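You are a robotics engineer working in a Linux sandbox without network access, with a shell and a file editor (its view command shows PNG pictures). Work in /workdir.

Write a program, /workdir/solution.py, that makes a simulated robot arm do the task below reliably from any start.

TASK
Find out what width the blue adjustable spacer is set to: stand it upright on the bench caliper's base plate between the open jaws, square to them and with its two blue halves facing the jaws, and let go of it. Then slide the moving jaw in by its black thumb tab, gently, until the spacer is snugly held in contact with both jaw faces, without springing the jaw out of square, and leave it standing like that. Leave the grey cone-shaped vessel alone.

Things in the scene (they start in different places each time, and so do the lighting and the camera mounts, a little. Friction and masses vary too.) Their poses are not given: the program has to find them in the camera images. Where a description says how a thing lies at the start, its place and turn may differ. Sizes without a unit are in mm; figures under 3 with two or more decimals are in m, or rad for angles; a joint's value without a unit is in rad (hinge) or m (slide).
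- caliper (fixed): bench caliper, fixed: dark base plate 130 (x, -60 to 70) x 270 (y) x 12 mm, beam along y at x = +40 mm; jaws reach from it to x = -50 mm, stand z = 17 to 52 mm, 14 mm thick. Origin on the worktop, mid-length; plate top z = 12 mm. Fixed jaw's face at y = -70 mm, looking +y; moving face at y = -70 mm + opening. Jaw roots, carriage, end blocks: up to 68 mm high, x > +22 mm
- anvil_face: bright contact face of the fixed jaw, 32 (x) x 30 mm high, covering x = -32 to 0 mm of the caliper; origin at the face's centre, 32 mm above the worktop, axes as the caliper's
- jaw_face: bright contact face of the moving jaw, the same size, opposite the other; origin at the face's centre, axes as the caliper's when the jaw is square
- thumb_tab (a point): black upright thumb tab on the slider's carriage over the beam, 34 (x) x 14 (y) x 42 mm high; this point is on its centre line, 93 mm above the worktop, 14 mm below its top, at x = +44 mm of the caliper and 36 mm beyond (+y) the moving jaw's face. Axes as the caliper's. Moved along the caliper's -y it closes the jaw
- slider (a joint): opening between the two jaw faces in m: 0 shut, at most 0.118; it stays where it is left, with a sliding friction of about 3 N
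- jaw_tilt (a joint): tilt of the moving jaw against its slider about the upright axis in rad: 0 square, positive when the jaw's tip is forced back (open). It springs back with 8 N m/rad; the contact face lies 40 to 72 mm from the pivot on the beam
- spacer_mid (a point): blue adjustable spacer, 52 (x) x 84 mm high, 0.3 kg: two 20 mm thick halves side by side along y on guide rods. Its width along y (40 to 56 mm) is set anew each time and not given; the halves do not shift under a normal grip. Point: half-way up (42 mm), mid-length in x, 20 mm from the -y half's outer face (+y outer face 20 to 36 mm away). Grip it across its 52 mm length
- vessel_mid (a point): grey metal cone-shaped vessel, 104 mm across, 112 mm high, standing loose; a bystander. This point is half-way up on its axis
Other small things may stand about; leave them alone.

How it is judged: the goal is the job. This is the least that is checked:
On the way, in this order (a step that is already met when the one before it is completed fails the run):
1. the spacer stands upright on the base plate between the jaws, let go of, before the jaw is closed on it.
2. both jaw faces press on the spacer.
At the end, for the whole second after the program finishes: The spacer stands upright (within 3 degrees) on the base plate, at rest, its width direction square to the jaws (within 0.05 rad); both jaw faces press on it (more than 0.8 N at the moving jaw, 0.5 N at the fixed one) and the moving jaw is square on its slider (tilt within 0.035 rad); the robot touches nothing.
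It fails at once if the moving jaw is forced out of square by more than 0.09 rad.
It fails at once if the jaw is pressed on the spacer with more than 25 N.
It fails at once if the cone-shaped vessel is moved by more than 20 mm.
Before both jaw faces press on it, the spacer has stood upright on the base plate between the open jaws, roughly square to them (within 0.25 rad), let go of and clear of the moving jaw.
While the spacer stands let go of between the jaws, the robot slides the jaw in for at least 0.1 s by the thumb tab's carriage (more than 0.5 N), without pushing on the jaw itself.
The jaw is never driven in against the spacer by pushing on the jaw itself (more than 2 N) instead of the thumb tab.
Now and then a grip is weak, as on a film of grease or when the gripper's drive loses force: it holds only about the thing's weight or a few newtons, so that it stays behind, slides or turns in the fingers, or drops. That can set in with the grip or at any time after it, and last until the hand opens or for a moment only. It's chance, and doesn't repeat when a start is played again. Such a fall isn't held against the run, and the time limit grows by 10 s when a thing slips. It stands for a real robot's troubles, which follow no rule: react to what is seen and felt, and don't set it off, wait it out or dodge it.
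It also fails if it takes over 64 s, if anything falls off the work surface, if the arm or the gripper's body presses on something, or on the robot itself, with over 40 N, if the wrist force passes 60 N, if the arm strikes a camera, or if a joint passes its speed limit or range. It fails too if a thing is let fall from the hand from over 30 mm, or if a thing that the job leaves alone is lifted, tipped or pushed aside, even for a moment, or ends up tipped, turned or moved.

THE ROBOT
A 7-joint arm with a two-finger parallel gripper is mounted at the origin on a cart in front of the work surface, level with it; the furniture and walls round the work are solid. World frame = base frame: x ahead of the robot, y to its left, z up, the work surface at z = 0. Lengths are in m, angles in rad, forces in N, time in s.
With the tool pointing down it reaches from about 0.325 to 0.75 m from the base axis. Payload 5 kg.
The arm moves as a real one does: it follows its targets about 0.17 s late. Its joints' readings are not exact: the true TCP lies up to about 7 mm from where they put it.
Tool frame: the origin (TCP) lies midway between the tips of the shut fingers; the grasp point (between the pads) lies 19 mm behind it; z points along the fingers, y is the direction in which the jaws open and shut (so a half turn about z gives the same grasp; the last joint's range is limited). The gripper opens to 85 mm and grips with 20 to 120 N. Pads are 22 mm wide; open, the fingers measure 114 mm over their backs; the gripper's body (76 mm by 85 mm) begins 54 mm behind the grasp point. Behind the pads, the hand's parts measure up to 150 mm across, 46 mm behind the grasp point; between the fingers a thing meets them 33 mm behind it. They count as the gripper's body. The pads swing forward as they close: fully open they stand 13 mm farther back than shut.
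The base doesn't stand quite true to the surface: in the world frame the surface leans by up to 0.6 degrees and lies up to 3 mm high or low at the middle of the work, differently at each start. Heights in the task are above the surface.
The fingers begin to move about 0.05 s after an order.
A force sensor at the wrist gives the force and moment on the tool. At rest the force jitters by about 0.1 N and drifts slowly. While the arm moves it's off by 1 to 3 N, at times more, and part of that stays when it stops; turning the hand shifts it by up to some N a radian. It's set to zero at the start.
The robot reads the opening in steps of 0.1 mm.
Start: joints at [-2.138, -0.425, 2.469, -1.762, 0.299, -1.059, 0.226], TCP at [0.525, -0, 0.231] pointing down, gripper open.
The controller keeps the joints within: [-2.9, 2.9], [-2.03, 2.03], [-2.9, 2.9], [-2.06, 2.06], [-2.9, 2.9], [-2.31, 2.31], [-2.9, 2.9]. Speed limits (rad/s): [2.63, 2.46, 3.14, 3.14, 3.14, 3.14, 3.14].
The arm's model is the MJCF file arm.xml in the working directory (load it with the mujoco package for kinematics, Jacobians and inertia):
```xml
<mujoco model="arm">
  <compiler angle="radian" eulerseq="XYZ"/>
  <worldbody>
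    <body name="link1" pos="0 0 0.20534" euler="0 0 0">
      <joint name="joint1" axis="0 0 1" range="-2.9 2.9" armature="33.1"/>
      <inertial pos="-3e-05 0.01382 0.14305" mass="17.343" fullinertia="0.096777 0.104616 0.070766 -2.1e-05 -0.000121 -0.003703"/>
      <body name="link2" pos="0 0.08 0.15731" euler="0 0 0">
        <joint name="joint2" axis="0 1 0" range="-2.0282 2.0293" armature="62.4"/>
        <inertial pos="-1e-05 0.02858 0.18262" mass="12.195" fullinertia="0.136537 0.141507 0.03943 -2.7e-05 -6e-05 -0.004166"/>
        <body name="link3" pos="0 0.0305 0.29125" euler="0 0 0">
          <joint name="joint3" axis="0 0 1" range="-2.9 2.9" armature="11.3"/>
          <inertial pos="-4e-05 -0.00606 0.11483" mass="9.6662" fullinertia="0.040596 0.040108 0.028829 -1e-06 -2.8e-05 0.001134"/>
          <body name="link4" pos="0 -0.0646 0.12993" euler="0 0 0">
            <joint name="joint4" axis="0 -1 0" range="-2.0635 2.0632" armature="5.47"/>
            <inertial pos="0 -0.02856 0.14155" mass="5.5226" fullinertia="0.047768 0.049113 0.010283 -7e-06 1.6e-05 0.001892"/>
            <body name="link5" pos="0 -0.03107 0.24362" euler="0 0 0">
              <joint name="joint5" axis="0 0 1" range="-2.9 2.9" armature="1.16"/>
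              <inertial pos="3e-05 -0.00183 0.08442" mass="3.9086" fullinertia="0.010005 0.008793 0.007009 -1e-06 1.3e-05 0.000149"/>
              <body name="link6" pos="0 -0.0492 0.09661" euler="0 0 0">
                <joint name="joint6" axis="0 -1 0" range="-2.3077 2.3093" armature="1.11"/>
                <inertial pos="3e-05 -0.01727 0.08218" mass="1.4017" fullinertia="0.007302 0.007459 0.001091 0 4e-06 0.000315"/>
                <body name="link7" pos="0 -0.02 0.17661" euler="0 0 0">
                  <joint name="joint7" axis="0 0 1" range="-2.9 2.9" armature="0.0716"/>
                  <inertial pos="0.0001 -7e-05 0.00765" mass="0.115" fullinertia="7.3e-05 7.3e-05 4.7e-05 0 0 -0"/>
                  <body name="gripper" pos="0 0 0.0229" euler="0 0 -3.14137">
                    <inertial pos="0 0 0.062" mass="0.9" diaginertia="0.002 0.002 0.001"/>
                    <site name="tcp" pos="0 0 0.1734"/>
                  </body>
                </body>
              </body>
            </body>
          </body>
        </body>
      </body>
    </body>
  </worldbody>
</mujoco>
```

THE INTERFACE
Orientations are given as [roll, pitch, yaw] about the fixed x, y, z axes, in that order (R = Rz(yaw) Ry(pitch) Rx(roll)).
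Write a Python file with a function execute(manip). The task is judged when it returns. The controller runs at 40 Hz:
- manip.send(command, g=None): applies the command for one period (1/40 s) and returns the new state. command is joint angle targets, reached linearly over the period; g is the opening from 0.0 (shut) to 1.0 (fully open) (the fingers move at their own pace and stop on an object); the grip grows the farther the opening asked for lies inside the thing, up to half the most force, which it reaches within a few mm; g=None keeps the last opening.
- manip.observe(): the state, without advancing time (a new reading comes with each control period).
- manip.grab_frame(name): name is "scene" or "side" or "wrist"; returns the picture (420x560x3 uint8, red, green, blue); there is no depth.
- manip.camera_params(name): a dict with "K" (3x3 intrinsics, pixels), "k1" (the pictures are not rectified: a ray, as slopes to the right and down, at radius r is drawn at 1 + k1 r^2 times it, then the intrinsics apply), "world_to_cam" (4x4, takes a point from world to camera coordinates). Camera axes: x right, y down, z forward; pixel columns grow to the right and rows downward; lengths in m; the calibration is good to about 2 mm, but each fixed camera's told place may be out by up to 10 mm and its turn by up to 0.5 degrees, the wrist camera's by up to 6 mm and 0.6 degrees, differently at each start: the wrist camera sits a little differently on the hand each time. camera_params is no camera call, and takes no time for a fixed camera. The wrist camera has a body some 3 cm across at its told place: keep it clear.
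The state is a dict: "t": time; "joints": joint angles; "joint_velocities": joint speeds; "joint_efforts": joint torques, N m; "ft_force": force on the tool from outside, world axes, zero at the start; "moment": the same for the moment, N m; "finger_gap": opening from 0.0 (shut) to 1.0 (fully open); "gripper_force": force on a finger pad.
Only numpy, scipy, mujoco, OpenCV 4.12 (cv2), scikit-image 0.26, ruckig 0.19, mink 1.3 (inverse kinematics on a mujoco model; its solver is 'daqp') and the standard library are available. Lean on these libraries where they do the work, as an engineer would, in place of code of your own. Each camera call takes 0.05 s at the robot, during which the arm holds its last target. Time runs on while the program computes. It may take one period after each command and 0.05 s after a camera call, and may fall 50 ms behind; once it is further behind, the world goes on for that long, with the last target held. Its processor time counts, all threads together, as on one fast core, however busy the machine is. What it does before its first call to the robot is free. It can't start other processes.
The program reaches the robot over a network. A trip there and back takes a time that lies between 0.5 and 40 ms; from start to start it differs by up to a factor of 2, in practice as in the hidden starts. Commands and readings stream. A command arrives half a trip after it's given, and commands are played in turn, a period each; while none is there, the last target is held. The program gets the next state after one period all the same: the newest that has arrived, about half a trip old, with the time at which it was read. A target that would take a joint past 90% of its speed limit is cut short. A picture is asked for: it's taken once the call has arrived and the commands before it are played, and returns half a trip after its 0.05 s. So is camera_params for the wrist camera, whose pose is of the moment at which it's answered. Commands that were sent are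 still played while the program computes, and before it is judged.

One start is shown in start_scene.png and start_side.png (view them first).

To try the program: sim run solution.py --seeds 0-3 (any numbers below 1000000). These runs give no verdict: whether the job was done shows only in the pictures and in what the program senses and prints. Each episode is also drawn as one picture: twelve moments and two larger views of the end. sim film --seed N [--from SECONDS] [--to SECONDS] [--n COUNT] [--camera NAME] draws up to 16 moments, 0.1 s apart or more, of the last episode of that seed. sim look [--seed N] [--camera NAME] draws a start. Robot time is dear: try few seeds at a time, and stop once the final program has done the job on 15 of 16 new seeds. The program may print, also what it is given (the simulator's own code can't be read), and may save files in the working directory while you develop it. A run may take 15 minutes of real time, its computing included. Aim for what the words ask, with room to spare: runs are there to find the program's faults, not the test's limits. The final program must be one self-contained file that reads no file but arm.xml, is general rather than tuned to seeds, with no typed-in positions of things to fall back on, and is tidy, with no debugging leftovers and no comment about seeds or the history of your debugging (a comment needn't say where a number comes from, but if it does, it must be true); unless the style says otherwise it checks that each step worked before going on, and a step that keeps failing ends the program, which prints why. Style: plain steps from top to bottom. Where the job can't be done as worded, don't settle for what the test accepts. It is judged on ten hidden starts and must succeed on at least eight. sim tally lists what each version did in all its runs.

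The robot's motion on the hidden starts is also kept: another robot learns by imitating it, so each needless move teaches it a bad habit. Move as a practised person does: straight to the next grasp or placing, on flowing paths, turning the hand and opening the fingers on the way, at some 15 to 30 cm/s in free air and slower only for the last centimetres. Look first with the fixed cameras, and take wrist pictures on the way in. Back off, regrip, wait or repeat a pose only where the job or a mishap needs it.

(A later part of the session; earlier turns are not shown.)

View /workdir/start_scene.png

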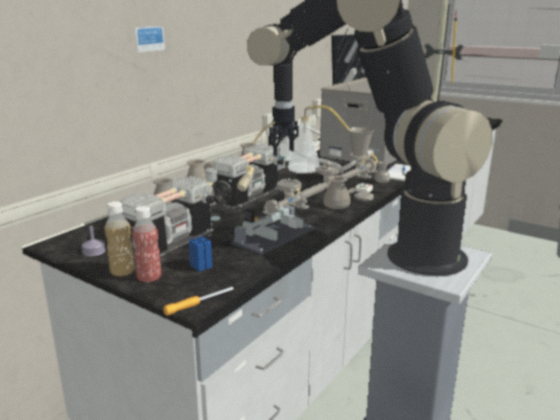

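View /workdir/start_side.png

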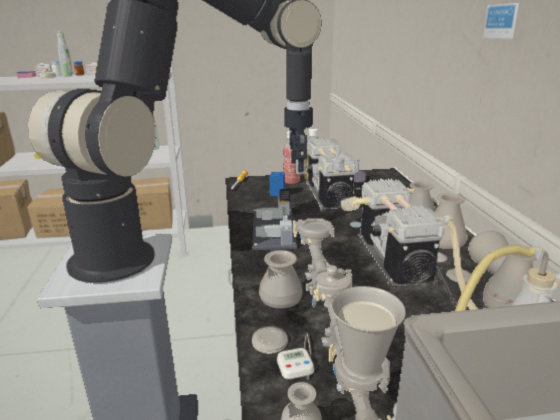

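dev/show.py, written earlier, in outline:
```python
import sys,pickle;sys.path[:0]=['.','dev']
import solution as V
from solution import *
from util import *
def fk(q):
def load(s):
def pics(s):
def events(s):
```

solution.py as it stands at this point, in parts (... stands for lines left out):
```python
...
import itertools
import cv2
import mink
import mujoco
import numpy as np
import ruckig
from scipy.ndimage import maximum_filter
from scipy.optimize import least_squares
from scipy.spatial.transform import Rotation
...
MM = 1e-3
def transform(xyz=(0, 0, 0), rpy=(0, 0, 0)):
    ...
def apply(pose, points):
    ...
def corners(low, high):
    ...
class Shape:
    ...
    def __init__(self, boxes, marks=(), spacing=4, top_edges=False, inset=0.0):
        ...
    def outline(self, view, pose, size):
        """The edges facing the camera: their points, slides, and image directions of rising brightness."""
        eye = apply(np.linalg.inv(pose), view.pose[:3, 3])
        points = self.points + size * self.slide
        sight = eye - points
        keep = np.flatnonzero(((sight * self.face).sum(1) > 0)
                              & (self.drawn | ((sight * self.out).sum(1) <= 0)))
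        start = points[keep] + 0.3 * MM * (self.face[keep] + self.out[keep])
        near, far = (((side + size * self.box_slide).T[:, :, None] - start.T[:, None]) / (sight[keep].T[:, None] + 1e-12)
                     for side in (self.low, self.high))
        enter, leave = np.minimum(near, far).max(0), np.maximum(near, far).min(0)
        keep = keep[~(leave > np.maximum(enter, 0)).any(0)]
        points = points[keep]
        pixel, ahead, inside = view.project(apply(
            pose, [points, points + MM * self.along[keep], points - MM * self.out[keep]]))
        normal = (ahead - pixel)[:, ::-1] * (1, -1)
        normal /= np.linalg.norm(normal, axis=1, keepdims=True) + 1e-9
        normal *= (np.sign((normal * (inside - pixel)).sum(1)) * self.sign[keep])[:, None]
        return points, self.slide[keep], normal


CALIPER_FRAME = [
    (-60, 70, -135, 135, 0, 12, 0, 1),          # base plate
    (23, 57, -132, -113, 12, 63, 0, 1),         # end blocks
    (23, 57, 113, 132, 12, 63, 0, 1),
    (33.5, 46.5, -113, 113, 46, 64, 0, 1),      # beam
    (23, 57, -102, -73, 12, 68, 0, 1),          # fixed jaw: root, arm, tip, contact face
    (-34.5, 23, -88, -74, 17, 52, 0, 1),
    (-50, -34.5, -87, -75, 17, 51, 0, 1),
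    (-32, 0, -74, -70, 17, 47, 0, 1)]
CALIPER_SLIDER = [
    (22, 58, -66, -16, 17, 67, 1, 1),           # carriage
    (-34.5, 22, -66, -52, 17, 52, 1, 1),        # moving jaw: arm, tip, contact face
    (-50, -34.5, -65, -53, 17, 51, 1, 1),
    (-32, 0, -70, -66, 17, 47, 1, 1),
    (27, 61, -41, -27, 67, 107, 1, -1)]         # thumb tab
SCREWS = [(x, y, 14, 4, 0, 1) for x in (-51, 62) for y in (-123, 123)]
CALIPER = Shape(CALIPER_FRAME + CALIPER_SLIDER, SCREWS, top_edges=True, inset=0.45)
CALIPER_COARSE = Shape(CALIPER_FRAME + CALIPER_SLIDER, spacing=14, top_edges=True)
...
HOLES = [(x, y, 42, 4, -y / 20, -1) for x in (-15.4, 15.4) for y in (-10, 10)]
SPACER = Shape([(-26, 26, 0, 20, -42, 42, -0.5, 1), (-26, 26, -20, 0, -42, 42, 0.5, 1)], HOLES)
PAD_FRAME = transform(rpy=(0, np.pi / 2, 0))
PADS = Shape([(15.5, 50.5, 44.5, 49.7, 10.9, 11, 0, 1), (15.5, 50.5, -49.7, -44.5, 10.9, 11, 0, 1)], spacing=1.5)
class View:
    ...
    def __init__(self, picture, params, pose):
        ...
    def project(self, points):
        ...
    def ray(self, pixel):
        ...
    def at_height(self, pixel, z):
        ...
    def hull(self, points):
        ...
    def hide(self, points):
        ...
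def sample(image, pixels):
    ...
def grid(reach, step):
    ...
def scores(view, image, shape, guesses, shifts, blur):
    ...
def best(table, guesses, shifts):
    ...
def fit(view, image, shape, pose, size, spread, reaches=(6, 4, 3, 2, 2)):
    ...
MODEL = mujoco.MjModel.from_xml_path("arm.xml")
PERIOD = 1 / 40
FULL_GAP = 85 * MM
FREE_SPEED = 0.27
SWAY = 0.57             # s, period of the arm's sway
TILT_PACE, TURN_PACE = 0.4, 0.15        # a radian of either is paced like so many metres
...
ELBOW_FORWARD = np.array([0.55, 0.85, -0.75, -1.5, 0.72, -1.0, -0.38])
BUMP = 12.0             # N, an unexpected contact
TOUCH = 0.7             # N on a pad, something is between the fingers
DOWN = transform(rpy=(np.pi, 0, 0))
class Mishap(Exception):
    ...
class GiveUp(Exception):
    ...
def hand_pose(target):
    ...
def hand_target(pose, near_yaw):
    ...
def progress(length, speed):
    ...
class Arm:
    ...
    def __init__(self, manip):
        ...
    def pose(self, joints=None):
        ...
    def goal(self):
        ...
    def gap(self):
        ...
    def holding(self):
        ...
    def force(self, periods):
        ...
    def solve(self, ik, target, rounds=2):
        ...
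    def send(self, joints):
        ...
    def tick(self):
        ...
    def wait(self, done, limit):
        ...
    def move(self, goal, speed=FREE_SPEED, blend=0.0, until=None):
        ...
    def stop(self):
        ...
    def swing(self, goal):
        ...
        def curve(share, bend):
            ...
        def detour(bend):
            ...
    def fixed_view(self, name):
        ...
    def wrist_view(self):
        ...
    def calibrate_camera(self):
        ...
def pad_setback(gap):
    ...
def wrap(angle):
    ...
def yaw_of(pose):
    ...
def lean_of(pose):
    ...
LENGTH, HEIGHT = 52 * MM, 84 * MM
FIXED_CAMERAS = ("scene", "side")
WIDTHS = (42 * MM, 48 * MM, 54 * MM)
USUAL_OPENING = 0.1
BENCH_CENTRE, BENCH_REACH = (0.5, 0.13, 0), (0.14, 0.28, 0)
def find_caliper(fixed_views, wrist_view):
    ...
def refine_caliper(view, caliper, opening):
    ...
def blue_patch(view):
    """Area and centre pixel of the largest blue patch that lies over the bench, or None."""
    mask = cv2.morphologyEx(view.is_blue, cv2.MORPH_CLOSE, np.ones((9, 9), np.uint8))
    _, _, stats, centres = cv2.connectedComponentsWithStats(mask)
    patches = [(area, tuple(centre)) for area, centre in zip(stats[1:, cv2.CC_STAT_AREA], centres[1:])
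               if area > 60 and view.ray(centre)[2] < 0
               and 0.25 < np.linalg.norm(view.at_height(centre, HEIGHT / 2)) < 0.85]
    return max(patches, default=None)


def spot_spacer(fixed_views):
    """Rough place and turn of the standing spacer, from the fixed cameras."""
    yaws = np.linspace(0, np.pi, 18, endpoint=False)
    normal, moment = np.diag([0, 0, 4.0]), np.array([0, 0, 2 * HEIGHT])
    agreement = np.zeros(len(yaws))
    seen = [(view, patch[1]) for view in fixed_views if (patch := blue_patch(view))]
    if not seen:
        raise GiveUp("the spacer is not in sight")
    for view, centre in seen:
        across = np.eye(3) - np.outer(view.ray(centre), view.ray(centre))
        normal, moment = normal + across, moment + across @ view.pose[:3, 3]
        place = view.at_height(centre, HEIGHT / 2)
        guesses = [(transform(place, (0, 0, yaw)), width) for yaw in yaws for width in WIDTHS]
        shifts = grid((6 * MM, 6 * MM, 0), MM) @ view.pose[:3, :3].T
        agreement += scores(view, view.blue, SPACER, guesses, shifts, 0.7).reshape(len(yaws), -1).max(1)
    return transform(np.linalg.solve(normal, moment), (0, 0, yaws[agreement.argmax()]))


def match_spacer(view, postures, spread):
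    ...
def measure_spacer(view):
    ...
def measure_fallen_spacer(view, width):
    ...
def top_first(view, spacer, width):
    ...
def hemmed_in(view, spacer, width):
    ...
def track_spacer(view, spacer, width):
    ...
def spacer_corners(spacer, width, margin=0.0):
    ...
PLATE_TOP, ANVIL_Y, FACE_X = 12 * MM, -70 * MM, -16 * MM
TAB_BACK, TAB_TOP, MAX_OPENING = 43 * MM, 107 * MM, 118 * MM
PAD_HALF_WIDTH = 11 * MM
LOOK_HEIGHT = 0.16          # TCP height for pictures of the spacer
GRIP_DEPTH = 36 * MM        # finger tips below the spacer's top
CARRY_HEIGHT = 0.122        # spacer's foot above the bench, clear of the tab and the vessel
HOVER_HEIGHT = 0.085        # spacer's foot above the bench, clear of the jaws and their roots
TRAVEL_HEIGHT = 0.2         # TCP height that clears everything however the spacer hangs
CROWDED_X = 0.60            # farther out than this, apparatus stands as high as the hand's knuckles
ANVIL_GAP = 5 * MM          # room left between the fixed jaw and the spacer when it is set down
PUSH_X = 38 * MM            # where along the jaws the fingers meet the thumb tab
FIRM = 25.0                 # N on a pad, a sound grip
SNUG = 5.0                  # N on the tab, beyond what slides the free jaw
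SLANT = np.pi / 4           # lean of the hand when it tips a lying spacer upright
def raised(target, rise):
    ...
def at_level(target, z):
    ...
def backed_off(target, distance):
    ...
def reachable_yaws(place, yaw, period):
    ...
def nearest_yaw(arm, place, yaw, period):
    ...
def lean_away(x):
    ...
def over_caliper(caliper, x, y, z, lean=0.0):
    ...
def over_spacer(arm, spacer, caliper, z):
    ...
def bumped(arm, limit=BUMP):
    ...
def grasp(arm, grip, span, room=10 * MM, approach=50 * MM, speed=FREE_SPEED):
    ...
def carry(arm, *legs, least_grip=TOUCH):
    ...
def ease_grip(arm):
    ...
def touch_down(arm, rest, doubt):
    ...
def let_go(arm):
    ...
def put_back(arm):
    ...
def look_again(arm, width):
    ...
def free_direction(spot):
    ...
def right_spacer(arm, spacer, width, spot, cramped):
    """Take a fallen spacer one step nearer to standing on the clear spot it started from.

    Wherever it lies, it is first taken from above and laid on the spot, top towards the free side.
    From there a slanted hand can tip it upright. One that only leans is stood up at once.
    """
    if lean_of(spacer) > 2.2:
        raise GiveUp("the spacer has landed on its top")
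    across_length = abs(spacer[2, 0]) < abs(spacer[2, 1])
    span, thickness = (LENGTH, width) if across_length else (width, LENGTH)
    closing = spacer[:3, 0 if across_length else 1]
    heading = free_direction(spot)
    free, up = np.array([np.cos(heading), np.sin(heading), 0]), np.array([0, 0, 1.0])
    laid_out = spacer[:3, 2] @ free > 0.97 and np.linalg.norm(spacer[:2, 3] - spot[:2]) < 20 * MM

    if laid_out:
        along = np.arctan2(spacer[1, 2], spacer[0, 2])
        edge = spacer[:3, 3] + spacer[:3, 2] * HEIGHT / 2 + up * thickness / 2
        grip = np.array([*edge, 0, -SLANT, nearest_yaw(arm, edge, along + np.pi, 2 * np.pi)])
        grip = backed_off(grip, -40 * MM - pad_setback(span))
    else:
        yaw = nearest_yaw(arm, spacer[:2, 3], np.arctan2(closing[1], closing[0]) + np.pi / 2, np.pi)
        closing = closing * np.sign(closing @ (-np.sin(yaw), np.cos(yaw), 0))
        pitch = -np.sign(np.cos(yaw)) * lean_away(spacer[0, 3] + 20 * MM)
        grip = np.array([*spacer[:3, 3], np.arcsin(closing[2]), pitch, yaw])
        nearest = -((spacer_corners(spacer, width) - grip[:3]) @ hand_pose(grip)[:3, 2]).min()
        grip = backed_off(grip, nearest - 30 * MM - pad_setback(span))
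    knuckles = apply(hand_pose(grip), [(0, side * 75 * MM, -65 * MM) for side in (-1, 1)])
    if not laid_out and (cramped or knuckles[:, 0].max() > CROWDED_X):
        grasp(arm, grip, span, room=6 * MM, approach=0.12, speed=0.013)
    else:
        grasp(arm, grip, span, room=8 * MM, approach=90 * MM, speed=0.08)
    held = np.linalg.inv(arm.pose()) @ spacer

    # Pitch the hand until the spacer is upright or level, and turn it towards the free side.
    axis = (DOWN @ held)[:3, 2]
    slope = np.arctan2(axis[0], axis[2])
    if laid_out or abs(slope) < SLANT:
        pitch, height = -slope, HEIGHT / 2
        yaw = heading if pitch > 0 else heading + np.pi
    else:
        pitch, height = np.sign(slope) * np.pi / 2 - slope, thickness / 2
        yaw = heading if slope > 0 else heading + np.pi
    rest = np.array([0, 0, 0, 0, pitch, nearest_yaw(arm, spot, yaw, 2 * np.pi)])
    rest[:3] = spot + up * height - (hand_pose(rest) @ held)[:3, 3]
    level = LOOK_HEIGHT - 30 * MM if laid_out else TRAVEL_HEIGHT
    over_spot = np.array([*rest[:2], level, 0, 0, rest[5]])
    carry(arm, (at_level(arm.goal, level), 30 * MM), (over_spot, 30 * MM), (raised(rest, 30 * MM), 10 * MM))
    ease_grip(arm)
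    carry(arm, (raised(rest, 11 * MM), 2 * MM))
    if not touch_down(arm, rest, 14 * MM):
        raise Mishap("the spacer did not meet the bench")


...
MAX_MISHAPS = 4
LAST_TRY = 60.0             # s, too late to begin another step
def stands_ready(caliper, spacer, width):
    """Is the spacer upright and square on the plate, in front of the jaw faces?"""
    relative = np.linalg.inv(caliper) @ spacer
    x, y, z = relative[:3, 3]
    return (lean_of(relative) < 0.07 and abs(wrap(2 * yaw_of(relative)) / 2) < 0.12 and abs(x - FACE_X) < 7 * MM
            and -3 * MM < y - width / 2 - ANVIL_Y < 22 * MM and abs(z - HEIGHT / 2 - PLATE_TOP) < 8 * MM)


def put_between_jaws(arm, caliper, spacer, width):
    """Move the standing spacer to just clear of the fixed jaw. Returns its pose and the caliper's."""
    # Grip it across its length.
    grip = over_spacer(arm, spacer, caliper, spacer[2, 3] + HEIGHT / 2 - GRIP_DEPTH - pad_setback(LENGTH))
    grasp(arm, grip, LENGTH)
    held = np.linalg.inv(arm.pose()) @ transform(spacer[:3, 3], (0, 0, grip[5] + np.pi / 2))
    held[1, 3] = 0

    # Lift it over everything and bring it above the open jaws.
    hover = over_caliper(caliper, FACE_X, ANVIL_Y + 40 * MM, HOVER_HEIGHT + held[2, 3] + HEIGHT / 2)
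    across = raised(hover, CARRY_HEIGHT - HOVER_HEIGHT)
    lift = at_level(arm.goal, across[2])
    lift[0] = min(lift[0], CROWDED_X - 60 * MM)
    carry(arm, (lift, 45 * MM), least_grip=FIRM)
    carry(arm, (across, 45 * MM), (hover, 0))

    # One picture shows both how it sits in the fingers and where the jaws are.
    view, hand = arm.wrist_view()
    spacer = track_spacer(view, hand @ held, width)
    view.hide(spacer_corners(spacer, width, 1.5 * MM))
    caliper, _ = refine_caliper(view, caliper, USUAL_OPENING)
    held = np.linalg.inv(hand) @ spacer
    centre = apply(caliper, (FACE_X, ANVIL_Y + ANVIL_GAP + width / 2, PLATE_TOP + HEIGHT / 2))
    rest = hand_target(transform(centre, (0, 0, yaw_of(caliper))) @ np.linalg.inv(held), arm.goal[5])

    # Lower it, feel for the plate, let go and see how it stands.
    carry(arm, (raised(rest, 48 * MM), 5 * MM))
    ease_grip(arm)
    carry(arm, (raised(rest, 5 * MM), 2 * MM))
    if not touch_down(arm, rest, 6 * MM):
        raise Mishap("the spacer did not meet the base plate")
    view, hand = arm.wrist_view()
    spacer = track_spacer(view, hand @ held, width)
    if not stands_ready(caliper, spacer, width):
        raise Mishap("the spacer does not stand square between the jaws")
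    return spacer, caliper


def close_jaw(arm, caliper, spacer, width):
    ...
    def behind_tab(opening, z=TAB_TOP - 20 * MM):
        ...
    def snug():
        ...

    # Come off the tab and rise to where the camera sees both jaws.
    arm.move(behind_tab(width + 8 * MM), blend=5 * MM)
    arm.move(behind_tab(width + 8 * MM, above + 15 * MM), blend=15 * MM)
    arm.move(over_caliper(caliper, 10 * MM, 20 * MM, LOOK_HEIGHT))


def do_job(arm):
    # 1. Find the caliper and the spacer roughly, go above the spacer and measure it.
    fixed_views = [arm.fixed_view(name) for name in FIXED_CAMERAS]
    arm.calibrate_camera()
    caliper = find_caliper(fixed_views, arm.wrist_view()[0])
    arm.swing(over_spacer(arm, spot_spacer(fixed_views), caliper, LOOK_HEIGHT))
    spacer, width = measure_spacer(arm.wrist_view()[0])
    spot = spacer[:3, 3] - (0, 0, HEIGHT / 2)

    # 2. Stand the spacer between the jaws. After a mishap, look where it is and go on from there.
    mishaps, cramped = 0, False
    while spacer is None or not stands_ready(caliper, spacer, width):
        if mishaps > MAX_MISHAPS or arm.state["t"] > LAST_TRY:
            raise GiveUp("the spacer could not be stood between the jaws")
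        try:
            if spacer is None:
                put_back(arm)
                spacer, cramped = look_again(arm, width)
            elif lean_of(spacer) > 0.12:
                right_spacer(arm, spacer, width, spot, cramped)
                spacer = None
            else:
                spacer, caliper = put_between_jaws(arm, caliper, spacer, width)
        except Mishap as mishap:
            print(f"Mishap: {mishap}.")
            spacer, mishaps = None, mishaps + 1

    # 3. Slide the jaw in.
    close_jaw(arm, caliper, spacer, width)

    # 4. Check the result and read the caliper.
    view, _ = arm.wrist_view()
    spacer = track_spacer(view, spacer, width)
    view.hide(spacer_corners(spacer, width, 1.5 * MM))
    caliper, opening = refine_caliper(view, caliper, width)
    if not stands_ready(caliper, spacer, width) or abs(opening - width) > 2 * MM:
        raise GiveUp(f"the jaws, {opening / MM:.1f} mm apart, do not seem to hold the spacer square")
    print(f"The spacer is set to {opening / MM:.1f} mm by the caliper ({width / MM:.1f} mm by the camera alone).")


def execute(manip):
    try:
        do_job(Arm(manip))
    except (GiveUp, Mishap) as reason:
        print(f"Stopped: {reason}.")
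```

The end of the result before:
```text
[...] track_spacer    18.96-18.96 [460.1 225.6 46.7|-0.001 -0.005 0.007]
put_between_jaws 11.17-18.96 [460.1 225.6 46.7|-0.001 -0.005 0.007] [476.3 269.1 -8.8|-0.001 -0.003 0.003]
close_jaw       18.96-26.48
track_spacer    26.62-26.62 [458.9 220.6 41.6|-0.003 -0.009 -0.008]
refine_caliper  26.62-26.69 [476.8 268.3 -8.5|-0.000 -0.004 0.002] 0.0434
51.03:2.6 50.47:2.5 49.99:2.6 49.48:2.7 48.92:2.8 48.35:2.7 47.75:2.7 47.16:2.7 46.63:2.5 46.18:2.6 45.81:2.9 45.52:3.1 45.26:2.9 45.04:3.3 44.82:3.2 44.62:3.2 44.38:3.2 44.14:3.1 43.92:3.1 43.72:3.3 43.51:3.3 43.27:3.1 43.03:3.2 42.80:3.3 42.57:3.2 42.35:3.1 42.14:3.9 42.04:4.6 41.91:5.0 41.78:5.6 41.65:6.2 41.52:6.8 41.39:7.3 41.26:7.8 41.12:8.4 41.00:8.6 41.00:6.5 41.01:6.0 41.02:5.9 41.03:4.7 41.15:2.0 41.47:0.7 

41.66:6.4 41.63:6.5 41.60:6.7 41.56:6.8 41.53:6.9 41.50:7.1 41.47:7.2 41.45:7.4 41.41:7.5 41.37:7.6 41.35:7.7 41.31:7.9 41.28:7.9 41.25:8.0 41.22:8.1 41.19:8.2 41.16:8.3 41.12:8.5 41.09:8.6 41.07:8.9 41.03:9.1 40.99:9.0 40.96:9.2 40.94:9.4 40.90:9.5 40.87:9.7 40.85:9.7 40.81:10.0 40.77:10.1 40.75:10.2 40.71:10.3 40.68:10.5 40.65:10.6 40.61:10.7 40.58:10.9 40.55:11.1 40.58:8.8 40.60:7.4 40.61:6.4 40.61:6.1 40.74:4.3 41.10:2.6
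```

```bash
cd /workdir && python - <<'E'
import sys;sys.path[:0]=['.','dev']
from show import *
log,fr,ev=load(71);C=[e for e in ev if e[0]=='fit' and e[4]=='CALIPER'][-2][5][1]
t=np.array([l[2]['t'] for l in log]);F=np.array([l[2]['ft_force'] for l in log])@C[:3,1];y=np.array([(fk(l[2]['joints'])[:3,3]-C[:3,3])@C[:3,1] for l in log])*1000+16
k=np.flatnonzero(t>29.8);p=k[F[k].argmax()]
print(' '.join('%.2f:%.1f'%(y[i],F[i]) for i in range(p-170,p-60,2)))
k=np.flatnonzero((t>20)&(t<24));print(' '.join('%.1f:%.1f'%(y[i],F[i]) for i in k[::4]))
E
```

```text
43.65:-0.1 43.60:-0.1 43.55:0.0 43.50:-0.2 43.44:-0.1 43.39:-0.2 43.34:-0.3 43.29:-0.2 43.24:-0.3 43.19:-0.3 43.14:-0.1 43.09:-0.2 43.04:-0.1 42.99:-0.1 42.93:-0.2 42.89:-0.3 42.82:-0.2 42.79:-0.1 42.73:-0.2 42.67:-0.1 42.62:-0.0 42.58:-0.1 42.52:-0.1 42.47:-0.1 42.42:-0.0 42.38:-0.1 42.31:-0.1 42.28:0.0 42.22:-0.0 42.17:-0.1 42.12:-0.0 42.07:-0.0 42.06:-0.1 42.04:0.0 41.97:0.1 41.92:-0.0 41.86:-0.0 41.84:0.9 41.83:1.0 41.83:1.3 41.82:1.9 41.81:2.5 41.81:3.1 41.79:3.7 41.79:4.5 41.78:5.3 41.77:6.0 41.76:6.0 41.73:6.1 41.69:6.3 41.66:6.4 41.63:6.5 41.60:6.7 41.56:6.8 41.53:6.9
1.9:-0.8 23.8:0.9 48.3:-1.3 73.1:-1.0 95.1:0.6 111.0:0.1 119.8:0.5 123.2:-0.3 124.8:-0.9 126.0:-0.4 125.4:-0.5 124.5:-0.6 123.3:-0.6 121.1:-0.4 118.2:-0.4 114.8:-0.2 110.5:-0.1 105.6:-0.3 100.7:-0.5 96.0:-0.5 91.9:2.9 87.4:3.1 82.8:2.8 78.2:3.3 73.7:3.1 69.2:3.0 64.7:2.9 60.1:3.0 55.9:2.5 52.7:2.7 51.0:2.6 50.0:2.6 48.9:2.8 47.7:2.7 46.6:2.5 45.8:2.9 45.3:2.9 44.8:3.2 44.4:3.2 43.9:3.1
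```

```bash
cd /workdir && python - <<'E'
s=open('solution.py').read()
def R(a,b):
    global s
    assert s.count(a)==1,(a,s.count(a)); s=s.replace(a,b)
R("def spot_spacer(fixed_views):\n    \"\"\"Rough place and turn of the standing spacer, from the fixed cameras.\"\"\"",
  "def spot_spacer(views):\n    \"\"\"Rough place and turn of the standing spacer, from distant pictures.\"\"\"")
R("seen = [(view, patch[1]) for view in fixed_views if","seen = [(view, patch[1]) for view in views if")
R('''def put_between_jaws(''','''def survey_spacer(arm, caliper):
    """Pose and width of the spacer below the hand; failing that, look once more from higher up."""
    view, _ = arm.wrist_view()
    try:
        return measure_spacer(view)
    except Mishap as mishap:
        print(f"Mishap: {mishap}.")
    spacer = spot_spacer([view] + [arm.fixed_view(name) for name in FIXED_CAMERAS])
    arm.move(over_spacer(arm, spacer, caliper, TRAVEL_HEIGHT))
    return measure_spacer(arm.wrist_view()[0])


def put_between_jaws(''')
R("    spacer, width = measure_spacer(arm.wrist_view()[0])\n","    spacer, width = survey_spacer(arm, caliper)\n")
a=s.index("    # 3. Slide the jaw in.");b=s.index("def execute")
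s=s[:a]+'''    # 3. Slide the jaw in, check that it is shut on the spacer and read the caliper.
    for _ in range(2):
        close_jaw(arm, caliper, spacer, width)
        spacer, opening = read_caliper(arm, caliper, spacer, width)
        if abs(opening - width) < 2 * MM:
            print(f"The spacer is set to {opening / MM:.1f} mm by the caliper ({width / MM:.1f} mm by camera alone).")
            return
    raise GiveUp(f"the jaws stay {opening / MM:.1f} mm apart on a spacer of about {width / MM:.1f} mm")


'''+s[b:]
R('''def do_job(''','''def read_caliper(arm, caliper, spacer, width):
    """The spacer's pose and the caliper's opening, from above the jaws."""
    view, _ = arm.wrist_view()
    spacer = track_spacer(view, spacer, width)
    view.hide(spacer_corners(spacer, width, 1.5 * MM))
    caliper, opening = refine_caliper(view, caliper, width)
    if not stands_ready(caliper, spacer, width):
        raise GiveUp("the spacer no longer stands square between the jaws")
    return spacer, opening


def do_job(''')
R('''        near, far = (((side + size * self.box_slide).T[:, :, None] - start.T[:, None]) / (sight[keep].T[:, None] + 1e-12)
                     for side in (self.low, self.high))
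''','''        towards = sight[keep].T[:, None] + 1e-12
        near, far = (((side + size * self.box_slide).T[:, :, None] - start.T[:, None]) / towards
                     for side in (self.low, self.high))
''')
R('''    return max(patches, default=None)


''','''    return max(patches, default=None)


''')
R('''    From there a slanted hand can tip it upright. One that only leans is stood up at once.
''','''    From there a slanted hand can tip it upright. One that only leans is stood up at once.
    Where it is cramped, the hand feels its way down.
''')
open('solution.py','w').write(s)
E
awk 'length>120{print FILENAME": "FNR}' solution.py; python -m pyflakes solution.py 2>/dev/null; python - <<'E'
import re,ast
s=open('/workdir/solution.py').read()
names={n.name for n in ast.walk(ast.parse(s)) if isinstance(n,(ast.FunctionDef,ast.ClassDef))}|set(re.findall(r'\b[A-Z_]{3,}\b',s))
print([n for n in names if len(re.findall(r'\b'+n+r'\b',s))<2])
E
sed -n '/^# -* handling/,$p' solution.py
```

```text
['MORPH_CLOSE', 'INTER_NEAREST', 'execute', 'INTER_LINEAR', 'CC_STAT_AREA']
# ---------------------------------------------------------------- handling

PLATE_TOP, ANVIL_Y, FACE_X = 12 * MM, -70 * MM, -16 * MM
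TAB_BACK, TAB_TOP, MAX_OPENING = 43 * MM, 107 * MM, 118 * MM
PAD_HALF_WIDTH = 11 * MM

LOOK_HEIGHT = 0.16          # TCP height for pictures of the spacer
GRIP_DEPTH = 36 * MM        # finger tips below the spacer's top
CARRY_HEIGHT = 0.122        # spacer's foot above the bench, clear of the tab and the vessel
HOVER_HEIGHT = 0.085        # spacer's foot above the bench, clear of the jaws and their roots
TRAVEL_HEIGHT = 0.2         # TCP height that clears everything however the spacer hangs
CROWDED_X = 0.60            # farther out than this, apparatus stands as high as the hand's knuckles
ANVIL_GAP = 5 * MM          # room left between the fixed jaw and the spacer when it is set down
PUSH_X = 38 * MM            # where along the jaws the fingers meet the thumb tab
FIRM = 25.0                 # N on a pad, a sound grip
SNUG = 5.0                  # N on the tab, beyond what slides the free jaw
SLANT = np.pi / 4           # lean of the hand when it tips a lying spacer upright


def raised(target, rise):
    return target + (0, 0, rise, 0, 0, 0)


def at_level(target, z):
    return raised(target, z - target[2])


def backed_off(target, distance):
    return target - np.r_[distance * hand_pose(target)[:3, 2], 0, 0, 0]


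def reachable_yaws(place, yaw, period):
    """The yaws, `period` apart, that the last joint can take with the hand at this place."""
    options = yaw + period * np.arange(-3, 4)
    return options[abs(np.arctan2(place[1], place[0]) + ELBOW_FORWARD[6] - options) < 2.6]


def nearest_yaw(arm, place, yaw, period):
    options = reachable_yaws(place, yaw, period)
    if not len(options):
        raise GiveUp("the hand cannot turn the way the spacer needs")
    return options[abs(options - arm.goal[5]).argmin()]


def lean_away(x):
    """How far the hand leans back from the apparatus behind the work, with its fingers this far out."""
    return np.interp(CROWDED_X - x, (35 * MM, 80 * MM), (0.47, 0))


def over_caliper(caliper, x, y, z, lean=0.0):
    """Hand target in the caliper's frame: fingers along the jaws, camera towards the fixed jaw."""
    return np.array([*apply(caliper, (x, y, z)), lean, 0, yaw_of(caliper) - np.pi / 2])


def over_spacer(arm, spacer, caliper, z):
    """Hand target with the fingers across the standing spacer's length, by the least turn in all."""
    x, y = spacer[:2, 3]
    options = reachable_yaws((x, y), yaw_of(spacer) + np.pi / 2, np.pi)
    turn = abs(options - arm.goal[5]) + abs(options - yaw_of(caliper) + np.pi / 2)
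    camera_in_crowd = x + arm.mount[0, 3] * np.cos(options) > CROWDED_X + 15 * MM
    return np.array([x, y, z, 0, 0, options[(turn + 10 * camera_in_crowd).argmin()]])


def bumped(arm, limit=BUMP):
    """A test for a change in the wrist force from now on."""
    rest = np.median(arm.forces[-7:], axis=0)
    return lambda: np.linalg.norm(arm.force(2) - rest) > limit


def grasp(arm, grip, span, room=10 * MM, approach=50 * MM, speed=FREE_SPEED):
    """Grip something `span` thick, coming in along the fingers with `room` on either side."""
    arm.gap_order = span + 2 * room
    hit = bumped(arm)
    if (arm.move(backed_off(grip, approach), blend=15 * MM, until=hit)
            or arm.move(grip, speed, blend=0.1 * MM, until=hit)):
        raise Mishap("the hand met something on the way to the spacer")
    # The pads swing forward as they squeeze; a rising hand keeps them from pressing the spacer down.
    arm.move(raised(grip, 9 * MM), 0.016, blend=8.3 * MM)
    arm.gap_order, arm.taken_from = span - 10 * MM, grip
    if not arm.wait(lambda: arm.state["gripper_force"] > FIRM, 0.6) or abs(arm.gap - span) > 4 * MM:
        raise Mishap("the grip on the spacer is weak or askew")


def carry(arm, *legs, least_grip=TOUCH):
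    """Move the held spacer along (target, blend) legs, watching the grip and the wrist force."""
    hit = bumped(arm)
    for target, blend in legs:
        if arm.move(target, blend=blend, until=lambda: hit() or arm.state["gripper_force"] < least_grip):
            raise Mishap("the spacer met something" if hit() else "the grip on the spacer gave way")


def ease_grip(arm):
    """Hold lightly, so that the pads slide on the spacer before the stiff arm can press it down hard."""
    if arm.state["gripper_force"] > FIRM:
        arm.gap_order = arm.gap + 0.6 * MM


def touch_down(arm, rest, doubt):
    """Creep down to `rest`, and `doubt` past it at most, until the spacer's weight is taken; let go."""
    hanging = np.median(arm.forces[-12:], axis=0)[2]
    landed = arm.move(raised(rest, -doubt), max(0.005, doubt / 2.5),
                      until=lambda: arm.force(2)[2] > hanging + 2.2 or not arm.holding)
    if landed:
        let_go(arm)
    return landed


def let_go(arm):
    arm.gap_order, arm.taken_from = min(arm.gap + 20 * MM, FULL_GAP), None
    arm.wait(lambda: arm.gap > arm.gap_order - 10 * MM, 0.6)


# ---------------------------------------------------------------- after a mishap

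def put_back(arm):
    """Return whatever is still held to where it was taken from."""
    grip = arm.taken_from
    if arm.wait(lambda: arm.holding, 0.2):
        if np.linalg.norm(arm.goal[:2] - grip[:2]) > 25 * MM:
            arm.gap_order = arm.gap - 10 * MM
            carry(arm, (at_level(arm.goal, TRAVEL_HEIGHT), 30 * MM), (at_level(grip, TRAVEL_HEIGHT), 30 * MM))
        # It may hang lower in the fingers than it was gripped.
        doubt = np.clip(arm.goal[2] - grip[2], 2 * MM, GRIP_DEPTH)
        carry(arm, (raised(grip, doubt), 0))
        ease_grip(arm)
        touch_down(arm, raised(grip, doubt - 5 * MM), doubt)
    if arm.taken_from is not None:
        arm.gap_order, arm.taken_from = max(arm.gap, LENGTH) + 16 * MM, None
        arm.wait(lambda: arm.gap > arm.gap_order - 8 * MM, 0.6)


def look_again(arm, width):
    """Withdraw the hand and find the spacer afresh, standing or not; also whether it is hemmed in."""
    if arm.goal[2] < LOOK_HEIGHT - 20 * MM:
        arm.move(backed_off(arm.goal, 50 * MM), blend=15 * MM)
    arm.gap_order = FULL_GAP
    arm.move(np.array([*arm.goal[:2], max(arm.goal[2], LOOK_HEIGHT), 0, 0, arm.goal[5]]))
    view, _ = arm.wrist_view()
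    try:
        spacer = measure_fallen_spacer(view, width)
    except Mishap:
        place = spot_spacer([arm.fixed_view(name) for name in FIXED_CAMERAS])[:2, 3]
        arm.move(np.array([*place, TRAVEL_HEIGHT, 0, 0, nearest_yaw(arm, place, arm.goal[5], np.pi / 2)]))
        view, _ = arm.wrist_view()
        spacer = measure_fallen_spacer(view, width)

    sight = apply(np.linalg.inv(spacer), view.pose[:3, 3])
    if abs(sight[2]) - HEIGHT / 2 < 0.25 * np.linalg.norm(sight):
        # Neither end shows well enough to tell top from foot: look along the lying spacer.
        yaw = nearest_yaw(arm, spacer[:2, 3], np.arctan2(spacer[1, 2], spacer[0, 2]), np.pi)
        place = spacer[:2, 3] + 50 * MM * np.array([np.cos(yaw), np.sin(yaw)])
        arm.move(np.array([*place, LOOK_HEIGHT + 10 * MM, 0, 0, yaw]))
        view, _ = arm.wrist_view()
        spacer = measure_fallen_spacer(view, width)
    return top_first(view, spacer, width), hemmed_in(view, spacer, width)


def free_direction(spot):
    """A heading from the spot, outwards along the bench's front, in which the hand can lean."""
    reach, lean = np.linalg.norm(spot[:2]), 0.37 * np.sin(SLANT)
    wrist = min(np.hypot(reach, lean), 0.62)
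    aside = np.arccos((wrist ** 2 - reach ** 2 - lean ** 2) / (2 * reach * lean))
    return np.arctan2(spot[1], spot[0]) + np.sign(spot[1]) * aside


def right_spacer(arm, spacer, width, spot, cramped):
    """Take a fallen spacer one step nearer to standing on the clear spot it started from.

    Wherever it lies, it is first taken from above and laid on the spot, top towards the free side.
    From there a slanted hand can tip it upright. One that only leans is stood up at once.
    Where it is cramped, the hand feels its way down.
    """
    if lean_of(spacer) > 2.2:
        raise GiveUp("the spacer has landed on its top")
    across_length = abs(spacer[2, 0]) < abs(spacer[2, 1])
    span, thickness = (LENGTH, width) if across_length else (width, LENGTH)
    closing = spacer[:3, 0 if across_length else 1]
    heading = free_direction(spot)
    free, up = np.array([np.cos(heading), np.sin(heading), 0]), np.array([0, 0, 1.0])
    laid_out = spacer[:3, 2] @ free > 0.97 and np.linalg.norm(spacer[:2, 3] - spot[:2]) < 20 * MM

    if laid_out:
        along = np.arctan2(spacer[1, 2], spacer[0, 2])
        edge = spacer[:3, 3] + spacer[:3, 2] * HEIGHT / 2 + up * thickness / 2
        grip = np.array([*edge, 0, -SLANT, nearest_yaw(arm, edge, along + np.pi, 2 * np.pi)])
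        grip = backed_off(grip, -40 * MM - pad_setback(span))
    else:
        yaw = nearest_yaw(arm, spacer[:2, 3], np.arctan2(closing[1], closing[0]) + np.pi / 2, np.pi)
        closing = closing * np.sign(closing @ (-np.sin(yaw), np.cos(yaw), 0))
        pitch = -np.sign(np.cos(yaw)) * lean_away(spacer[0, 3] + 20 * MM)
        grip = np.array([*spacer[:3, 3], np.arcsin(closing[2]), pitch, yaw])
        nearest = -((spacer_corners(spacer, width) - grip[:3]) @ hand_pose(grip)[:3, 2]).min()
        grip = backed_off(grip, nearest - 30 * MM - pad_setback(span))
    knuckles = apply(hand_pose(grip), [(0, side * 75 * MM, -65 * MM) for side in (-1, 1)])
    if not laid_out and (cramped or knuckles[:, 0].max() > CROWDED_X):
        grasp(arm, grip, span, room=6 * MM, approach=0.12, speed=0.013)
    else:
        grasp(arm, grip, span, room=8 * MM, approach=90 * MM, speed=0.08)
    held = np.linalg.inv(arm.pose()) @ spacer

    # Pitch the hand until the spacer is upright or level, and turn it towards the free side.
    axis = (DOWN @ held)[:3, 2]
    slope = np.arctan2(axis[0], axis[2])
    if laid_out or abs(slope) < SLANT:
        pitch, height = -slope, HEIGHT / 2
        yaw = heading if pitch > 0 else heading + np.pi
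    else:
        pitch, height = np.sign(slope) * np.pi / 2 - slope, thickness / 2
        yaw = heading if slope > 0 else heading + np.pi
    rest = np.array([0, 0, 0, 0, pitch, nearest_yaw(arm, spot, yaw, 2 * np.pi)])
    rest[:3] = spot + up * height - (hand_pose(rest) @ held)[:3, 3]
    level = LOOK_HEIGHT - 30 * MM if laid_out else TRAVEL_HEIGHT
    over_spot = np.array([*rest[:2], level, 0, 0, rest[5]])
    carry(arm, (at_level(arm.goal, level), 30 * MM), (over_spot, 30 * MM), (raised(rest, 30 * MM), 10 * MM))
    ease_grip(arm)
    carry(arm, (raised(rest, 11 * MM), 2 * MM))
    if not touch_down(arm, rest, 14 * MM):
        raise Mishap("the spacer did not meet the bench")


# ---------------------------------------------------------------- the job

MAX_MISHAPS = 4
LAST_TRY = 60.0             # s, too late to begin another step


def stands_ready(caliper, spacer, width):
    """Is the spacer upright and square on the plate, in front of the jaw faces?"""
    relative = np.linalg.inv(caliper) @ spacer
    x, y, z = relative[:3, 3]
    return (lean_of(relative) < 0.07 and abs(wrap(2 * yaw_of(relative)) / 2) < 0.12 and abs(x - FACE_X) < 7 * MM
            and -3 * MM < y - width / 2 - ANVIL_Y < 22 * MM and abs(z - HEIGHT / 2 - PLATE_TOP) < 8 * MM)


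def survey_spacer(arm, caliper):
    """Pose and width of the spacer below the hand; failing that, look once more from higher up."""
    view, _ = arm.wrist_view()
    try:
        return measure_spacer(view)
    except Mishap as mishap:
        print(f"Mishap: {mishap}.")
    spacer = spot_spacer([view] + [arm.fixed_view(name) for name in FIXED_CAMERAS])
    arm.move(over_spacer(arm, spacer, caliper, TRAVEL_HEIGHT))
    return measure_spacer(arm.wrist_view()[0])


def put_between_jaws(arm, caliper, spacer, width):
    """Move the standing spacer to just clear of the fixed jaw. Returns its pose and the caliper's."""
    # Grip it across its length.
    grip = over_spacer(arm, spacer, caliper, spacer[2, 3] + HEIGHT / 2 - GRIP_DEPTH - pad_setback(LENGTH))
    grasp(arm, grip, LENGTH)
    held = np.linalg.inv(arm.pose()) @ transform(spacer[:3, 3], (0, 0, grip[5] + np.pi / 2))
    held[1, 3] = 0

    # Lift it over everything and bring it above the open jaws.
    hover = over_caliper(caliper, FACE_X, ANVIL_Y + 40 * MM, HOVER_HEIGHT + held[2, 3] + HEIGHT / 2)
    across = raised(hover, CARRY_HEIGHT - HOVER_HEIGHT)
    lift = at_level(arm.goal, across[2])
    lift[0] = min(lift[0], CROWDED_X - 60 * MM)
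    carry(arm, (lift, 45 * MM), least_grip=FIRM)
    carry(arm, (across, 45 * MM), (hover, 0))

    # One picture shows both how it sits in the fingers and where the jaws are.
    view, hand = arm.wrist_view()
    spacer = track_spacer(view, hand @ held, width)
    view.hide(spacer_corners(spacer, width, 1.5 * MM))
    caliper, _ = refine_caliper(view, caliper, USUAL_OPENING)
    held = np.linalg.inv(hand) @ spacer
    centre = apply(caliper, (FACE_X, ANVIL_Y + ANVIL_GAP + width / 2, PLATE_TOP + HEIGHT / 2))
    rest = hand_target(transform(centre, (0, 0, yaw_of(caliper))) @ np.linalg.inv(held), arm.goal[5])

    # Lower it, feel for the plate, let go and see how it stands.
    carry(arm, (raised(rest, 48 * MM), 5 * MM))
    ease_grip(arm)
    carry(arm, (raised(rest, 5 * MM), 2 * MM))
    if not touch_down(arm, rest, 6 * MM):
        raise Mishap("the spacer did not meet the base plate")
    view, hand = arm.wrist_view()
    spacer = track_spacer(view, hand @ held, width)
    if not stands_ready(caliper, spacer, width):
        raise Mishap("the spacer does not stand square between the jaws")
    return spacer, caliper


def close_jaw(arm, caliper, spacer, width):
    """Push the thumb tab with the shut fingers until the force rises, then take the hand away."""
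    lean = lean_away(apply(caliper, [(PUSH_X, 0.03, 0), (PUSH_X, 0.11, 0)])[:, 0].max())

    def behind_tab(opening, z=TAB_TOP - 20 * MM):
        return over_caliper(caliper, PUSH_X, ANVIL_Y + opening + TAB_BACK + PAD_HALF_WIDTH, z, lean)

    # Rise off the spacer, shut the fingers on the way and come down behind the tab.
    start, above = MAX_OPENING + 7 * MM, TAB_TOP + 15 * MM
    clear = behind_tab(start, above)
    if arm.goal[2] < clear[2]:
        arm.move(at_level(arm.goal, clear[2]), blend=16 * MM)
    arm.gap_order = 0
    hit = bumped(arm)
    if arm.move(clear, blend=10 * MM, until=hit) or arm.move(behind_tab(start), blend=7 * MM, until=hit):
        raise GiveUp("the fingers met something on the way to the thumb tab")

    # Slide the free jaw up to the spacer, then creep on until the spacer is seated on the fixed jaw.
    first_touch = apply(np.linalg.inv(caliper), spacer[:3, 3])[1] + width / 2 - ANVIL_Y
    if arm.move(behind_tab(first_touch + 4 * MM), 0.045, blend=5 * MM, until=hit):
        raise GiveUp("the jaw jams well short of the spacer")
    outwards = caliper[:3, 1]
    sliding = np.median(np.array(arm.forces[-8:]) @ outwards)

    def snug():
        return arm.force(2) @ outwards > sliding + SNUG

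    if not (arm.move(behind_tab(width + 3 * MM), 0.014, blend=1.5 * MM, until=snug)
            or arm.move(behind_tab(width - 9 * MM), 0.0045, until=snug)):
        raise GiveUp("the jaw never pressed on the spacer")

    # Come off the tab and rise to where the camera sees both jaws.
    arm.move(behind_tab(width + 8 * MM), blend=5 * MM)
    arm.move(behind_tab(width + 8 * MM, above + 15 * MM), blend=15 * MM)
    arm.move(over_caliper(caliper, 10 * MM, 20 * MM, LOOK_HEIGHT))


def read_caliper(arm, caliper, spacer, width):
    """The spacer's pose and the caliper's opening, from above the jaws."""
    view, _ = arm.wrist_view()
    spacer = track_spacer(view, spacer, width)
    view.hide(spacer_corners(spacer, width, 1.5 * MM))
    caliper, opening = refine_caliper(view, caliper, width)
    if not stands_ready(caliper, spacer, width):
        raise GiveUp("the spacer no longer stands square between the jaws")
    return spacer, opening


def do_job(arm):
    # 1. Find the caliper and the spacer roughly, go above the spacer and measure it.
    fixed_views = [arm.fixed_view(name) for name in FIXED_CAMERAS]
    arm.calibrate_camera()
    caliper = find_caliper(fixed_views, arm.wrist_view()[0])
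    arm.swing(over_spacer(arm, spot_spacer(fixed_views), caliper, LOOK_HEIGHT))
    spacer, width = survey_spacer(arm, caliper)
    spot = spacer[:3, 3] - (0, 0, HEIGHT / 2)

    # 2. Stand the spacer between the jaws. After a mishap, look where it is and go on from there.
    mishaps, cramped = 0, False
    while spacer is None or not stands_ready(caliper, spacer, width):
        if mishaps > MAX_MISHAPS or arm.state["t"] > LAST_TRY:
            raise GiveUp("the spacer could not be stood between the jaws")
        try:
            if spacer is None:
                put_back(arm)
                spacer, cramped = look_again(arm, width)
            elif lean_of(spacer) > 0.12:
                right_spacer(arm, spacer, width, spot, cramped)
                spacer = None
            else:
                spacer, caliper = put_between_jaws(arm, caliper, spacer, width)
        except Mishap as mishap:
            print(f"Mishap: {mishap}.")
            spacer, mishaps = None, mishaps + 1

    # 3. Slide the jaw in, check that it is shut on the spacer and read the caliper.
    for _ in range(2):
        close_jaw(arm, caliper, spacer, width)
        spacer, opening = read_caliper(arm, caliper, spacer, width)
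        if abs(opening - width) < 2 * MM:
            print(f"The spacer is set to {opening / MM:.1f} mm by the caliper ({width / MM:.1f} mm by camera alone).")
            return
    raise GiveUp(f"the jaws stay {opening / MM:.1f} mm apart on a spacer of about {width / MM:.1f} mm")


def execute(manip):
    try:
        do_job(Arm(manip))
    except (GiveUp, Mishap) as reason:
        print(f"Stopped: {reason}.")
```

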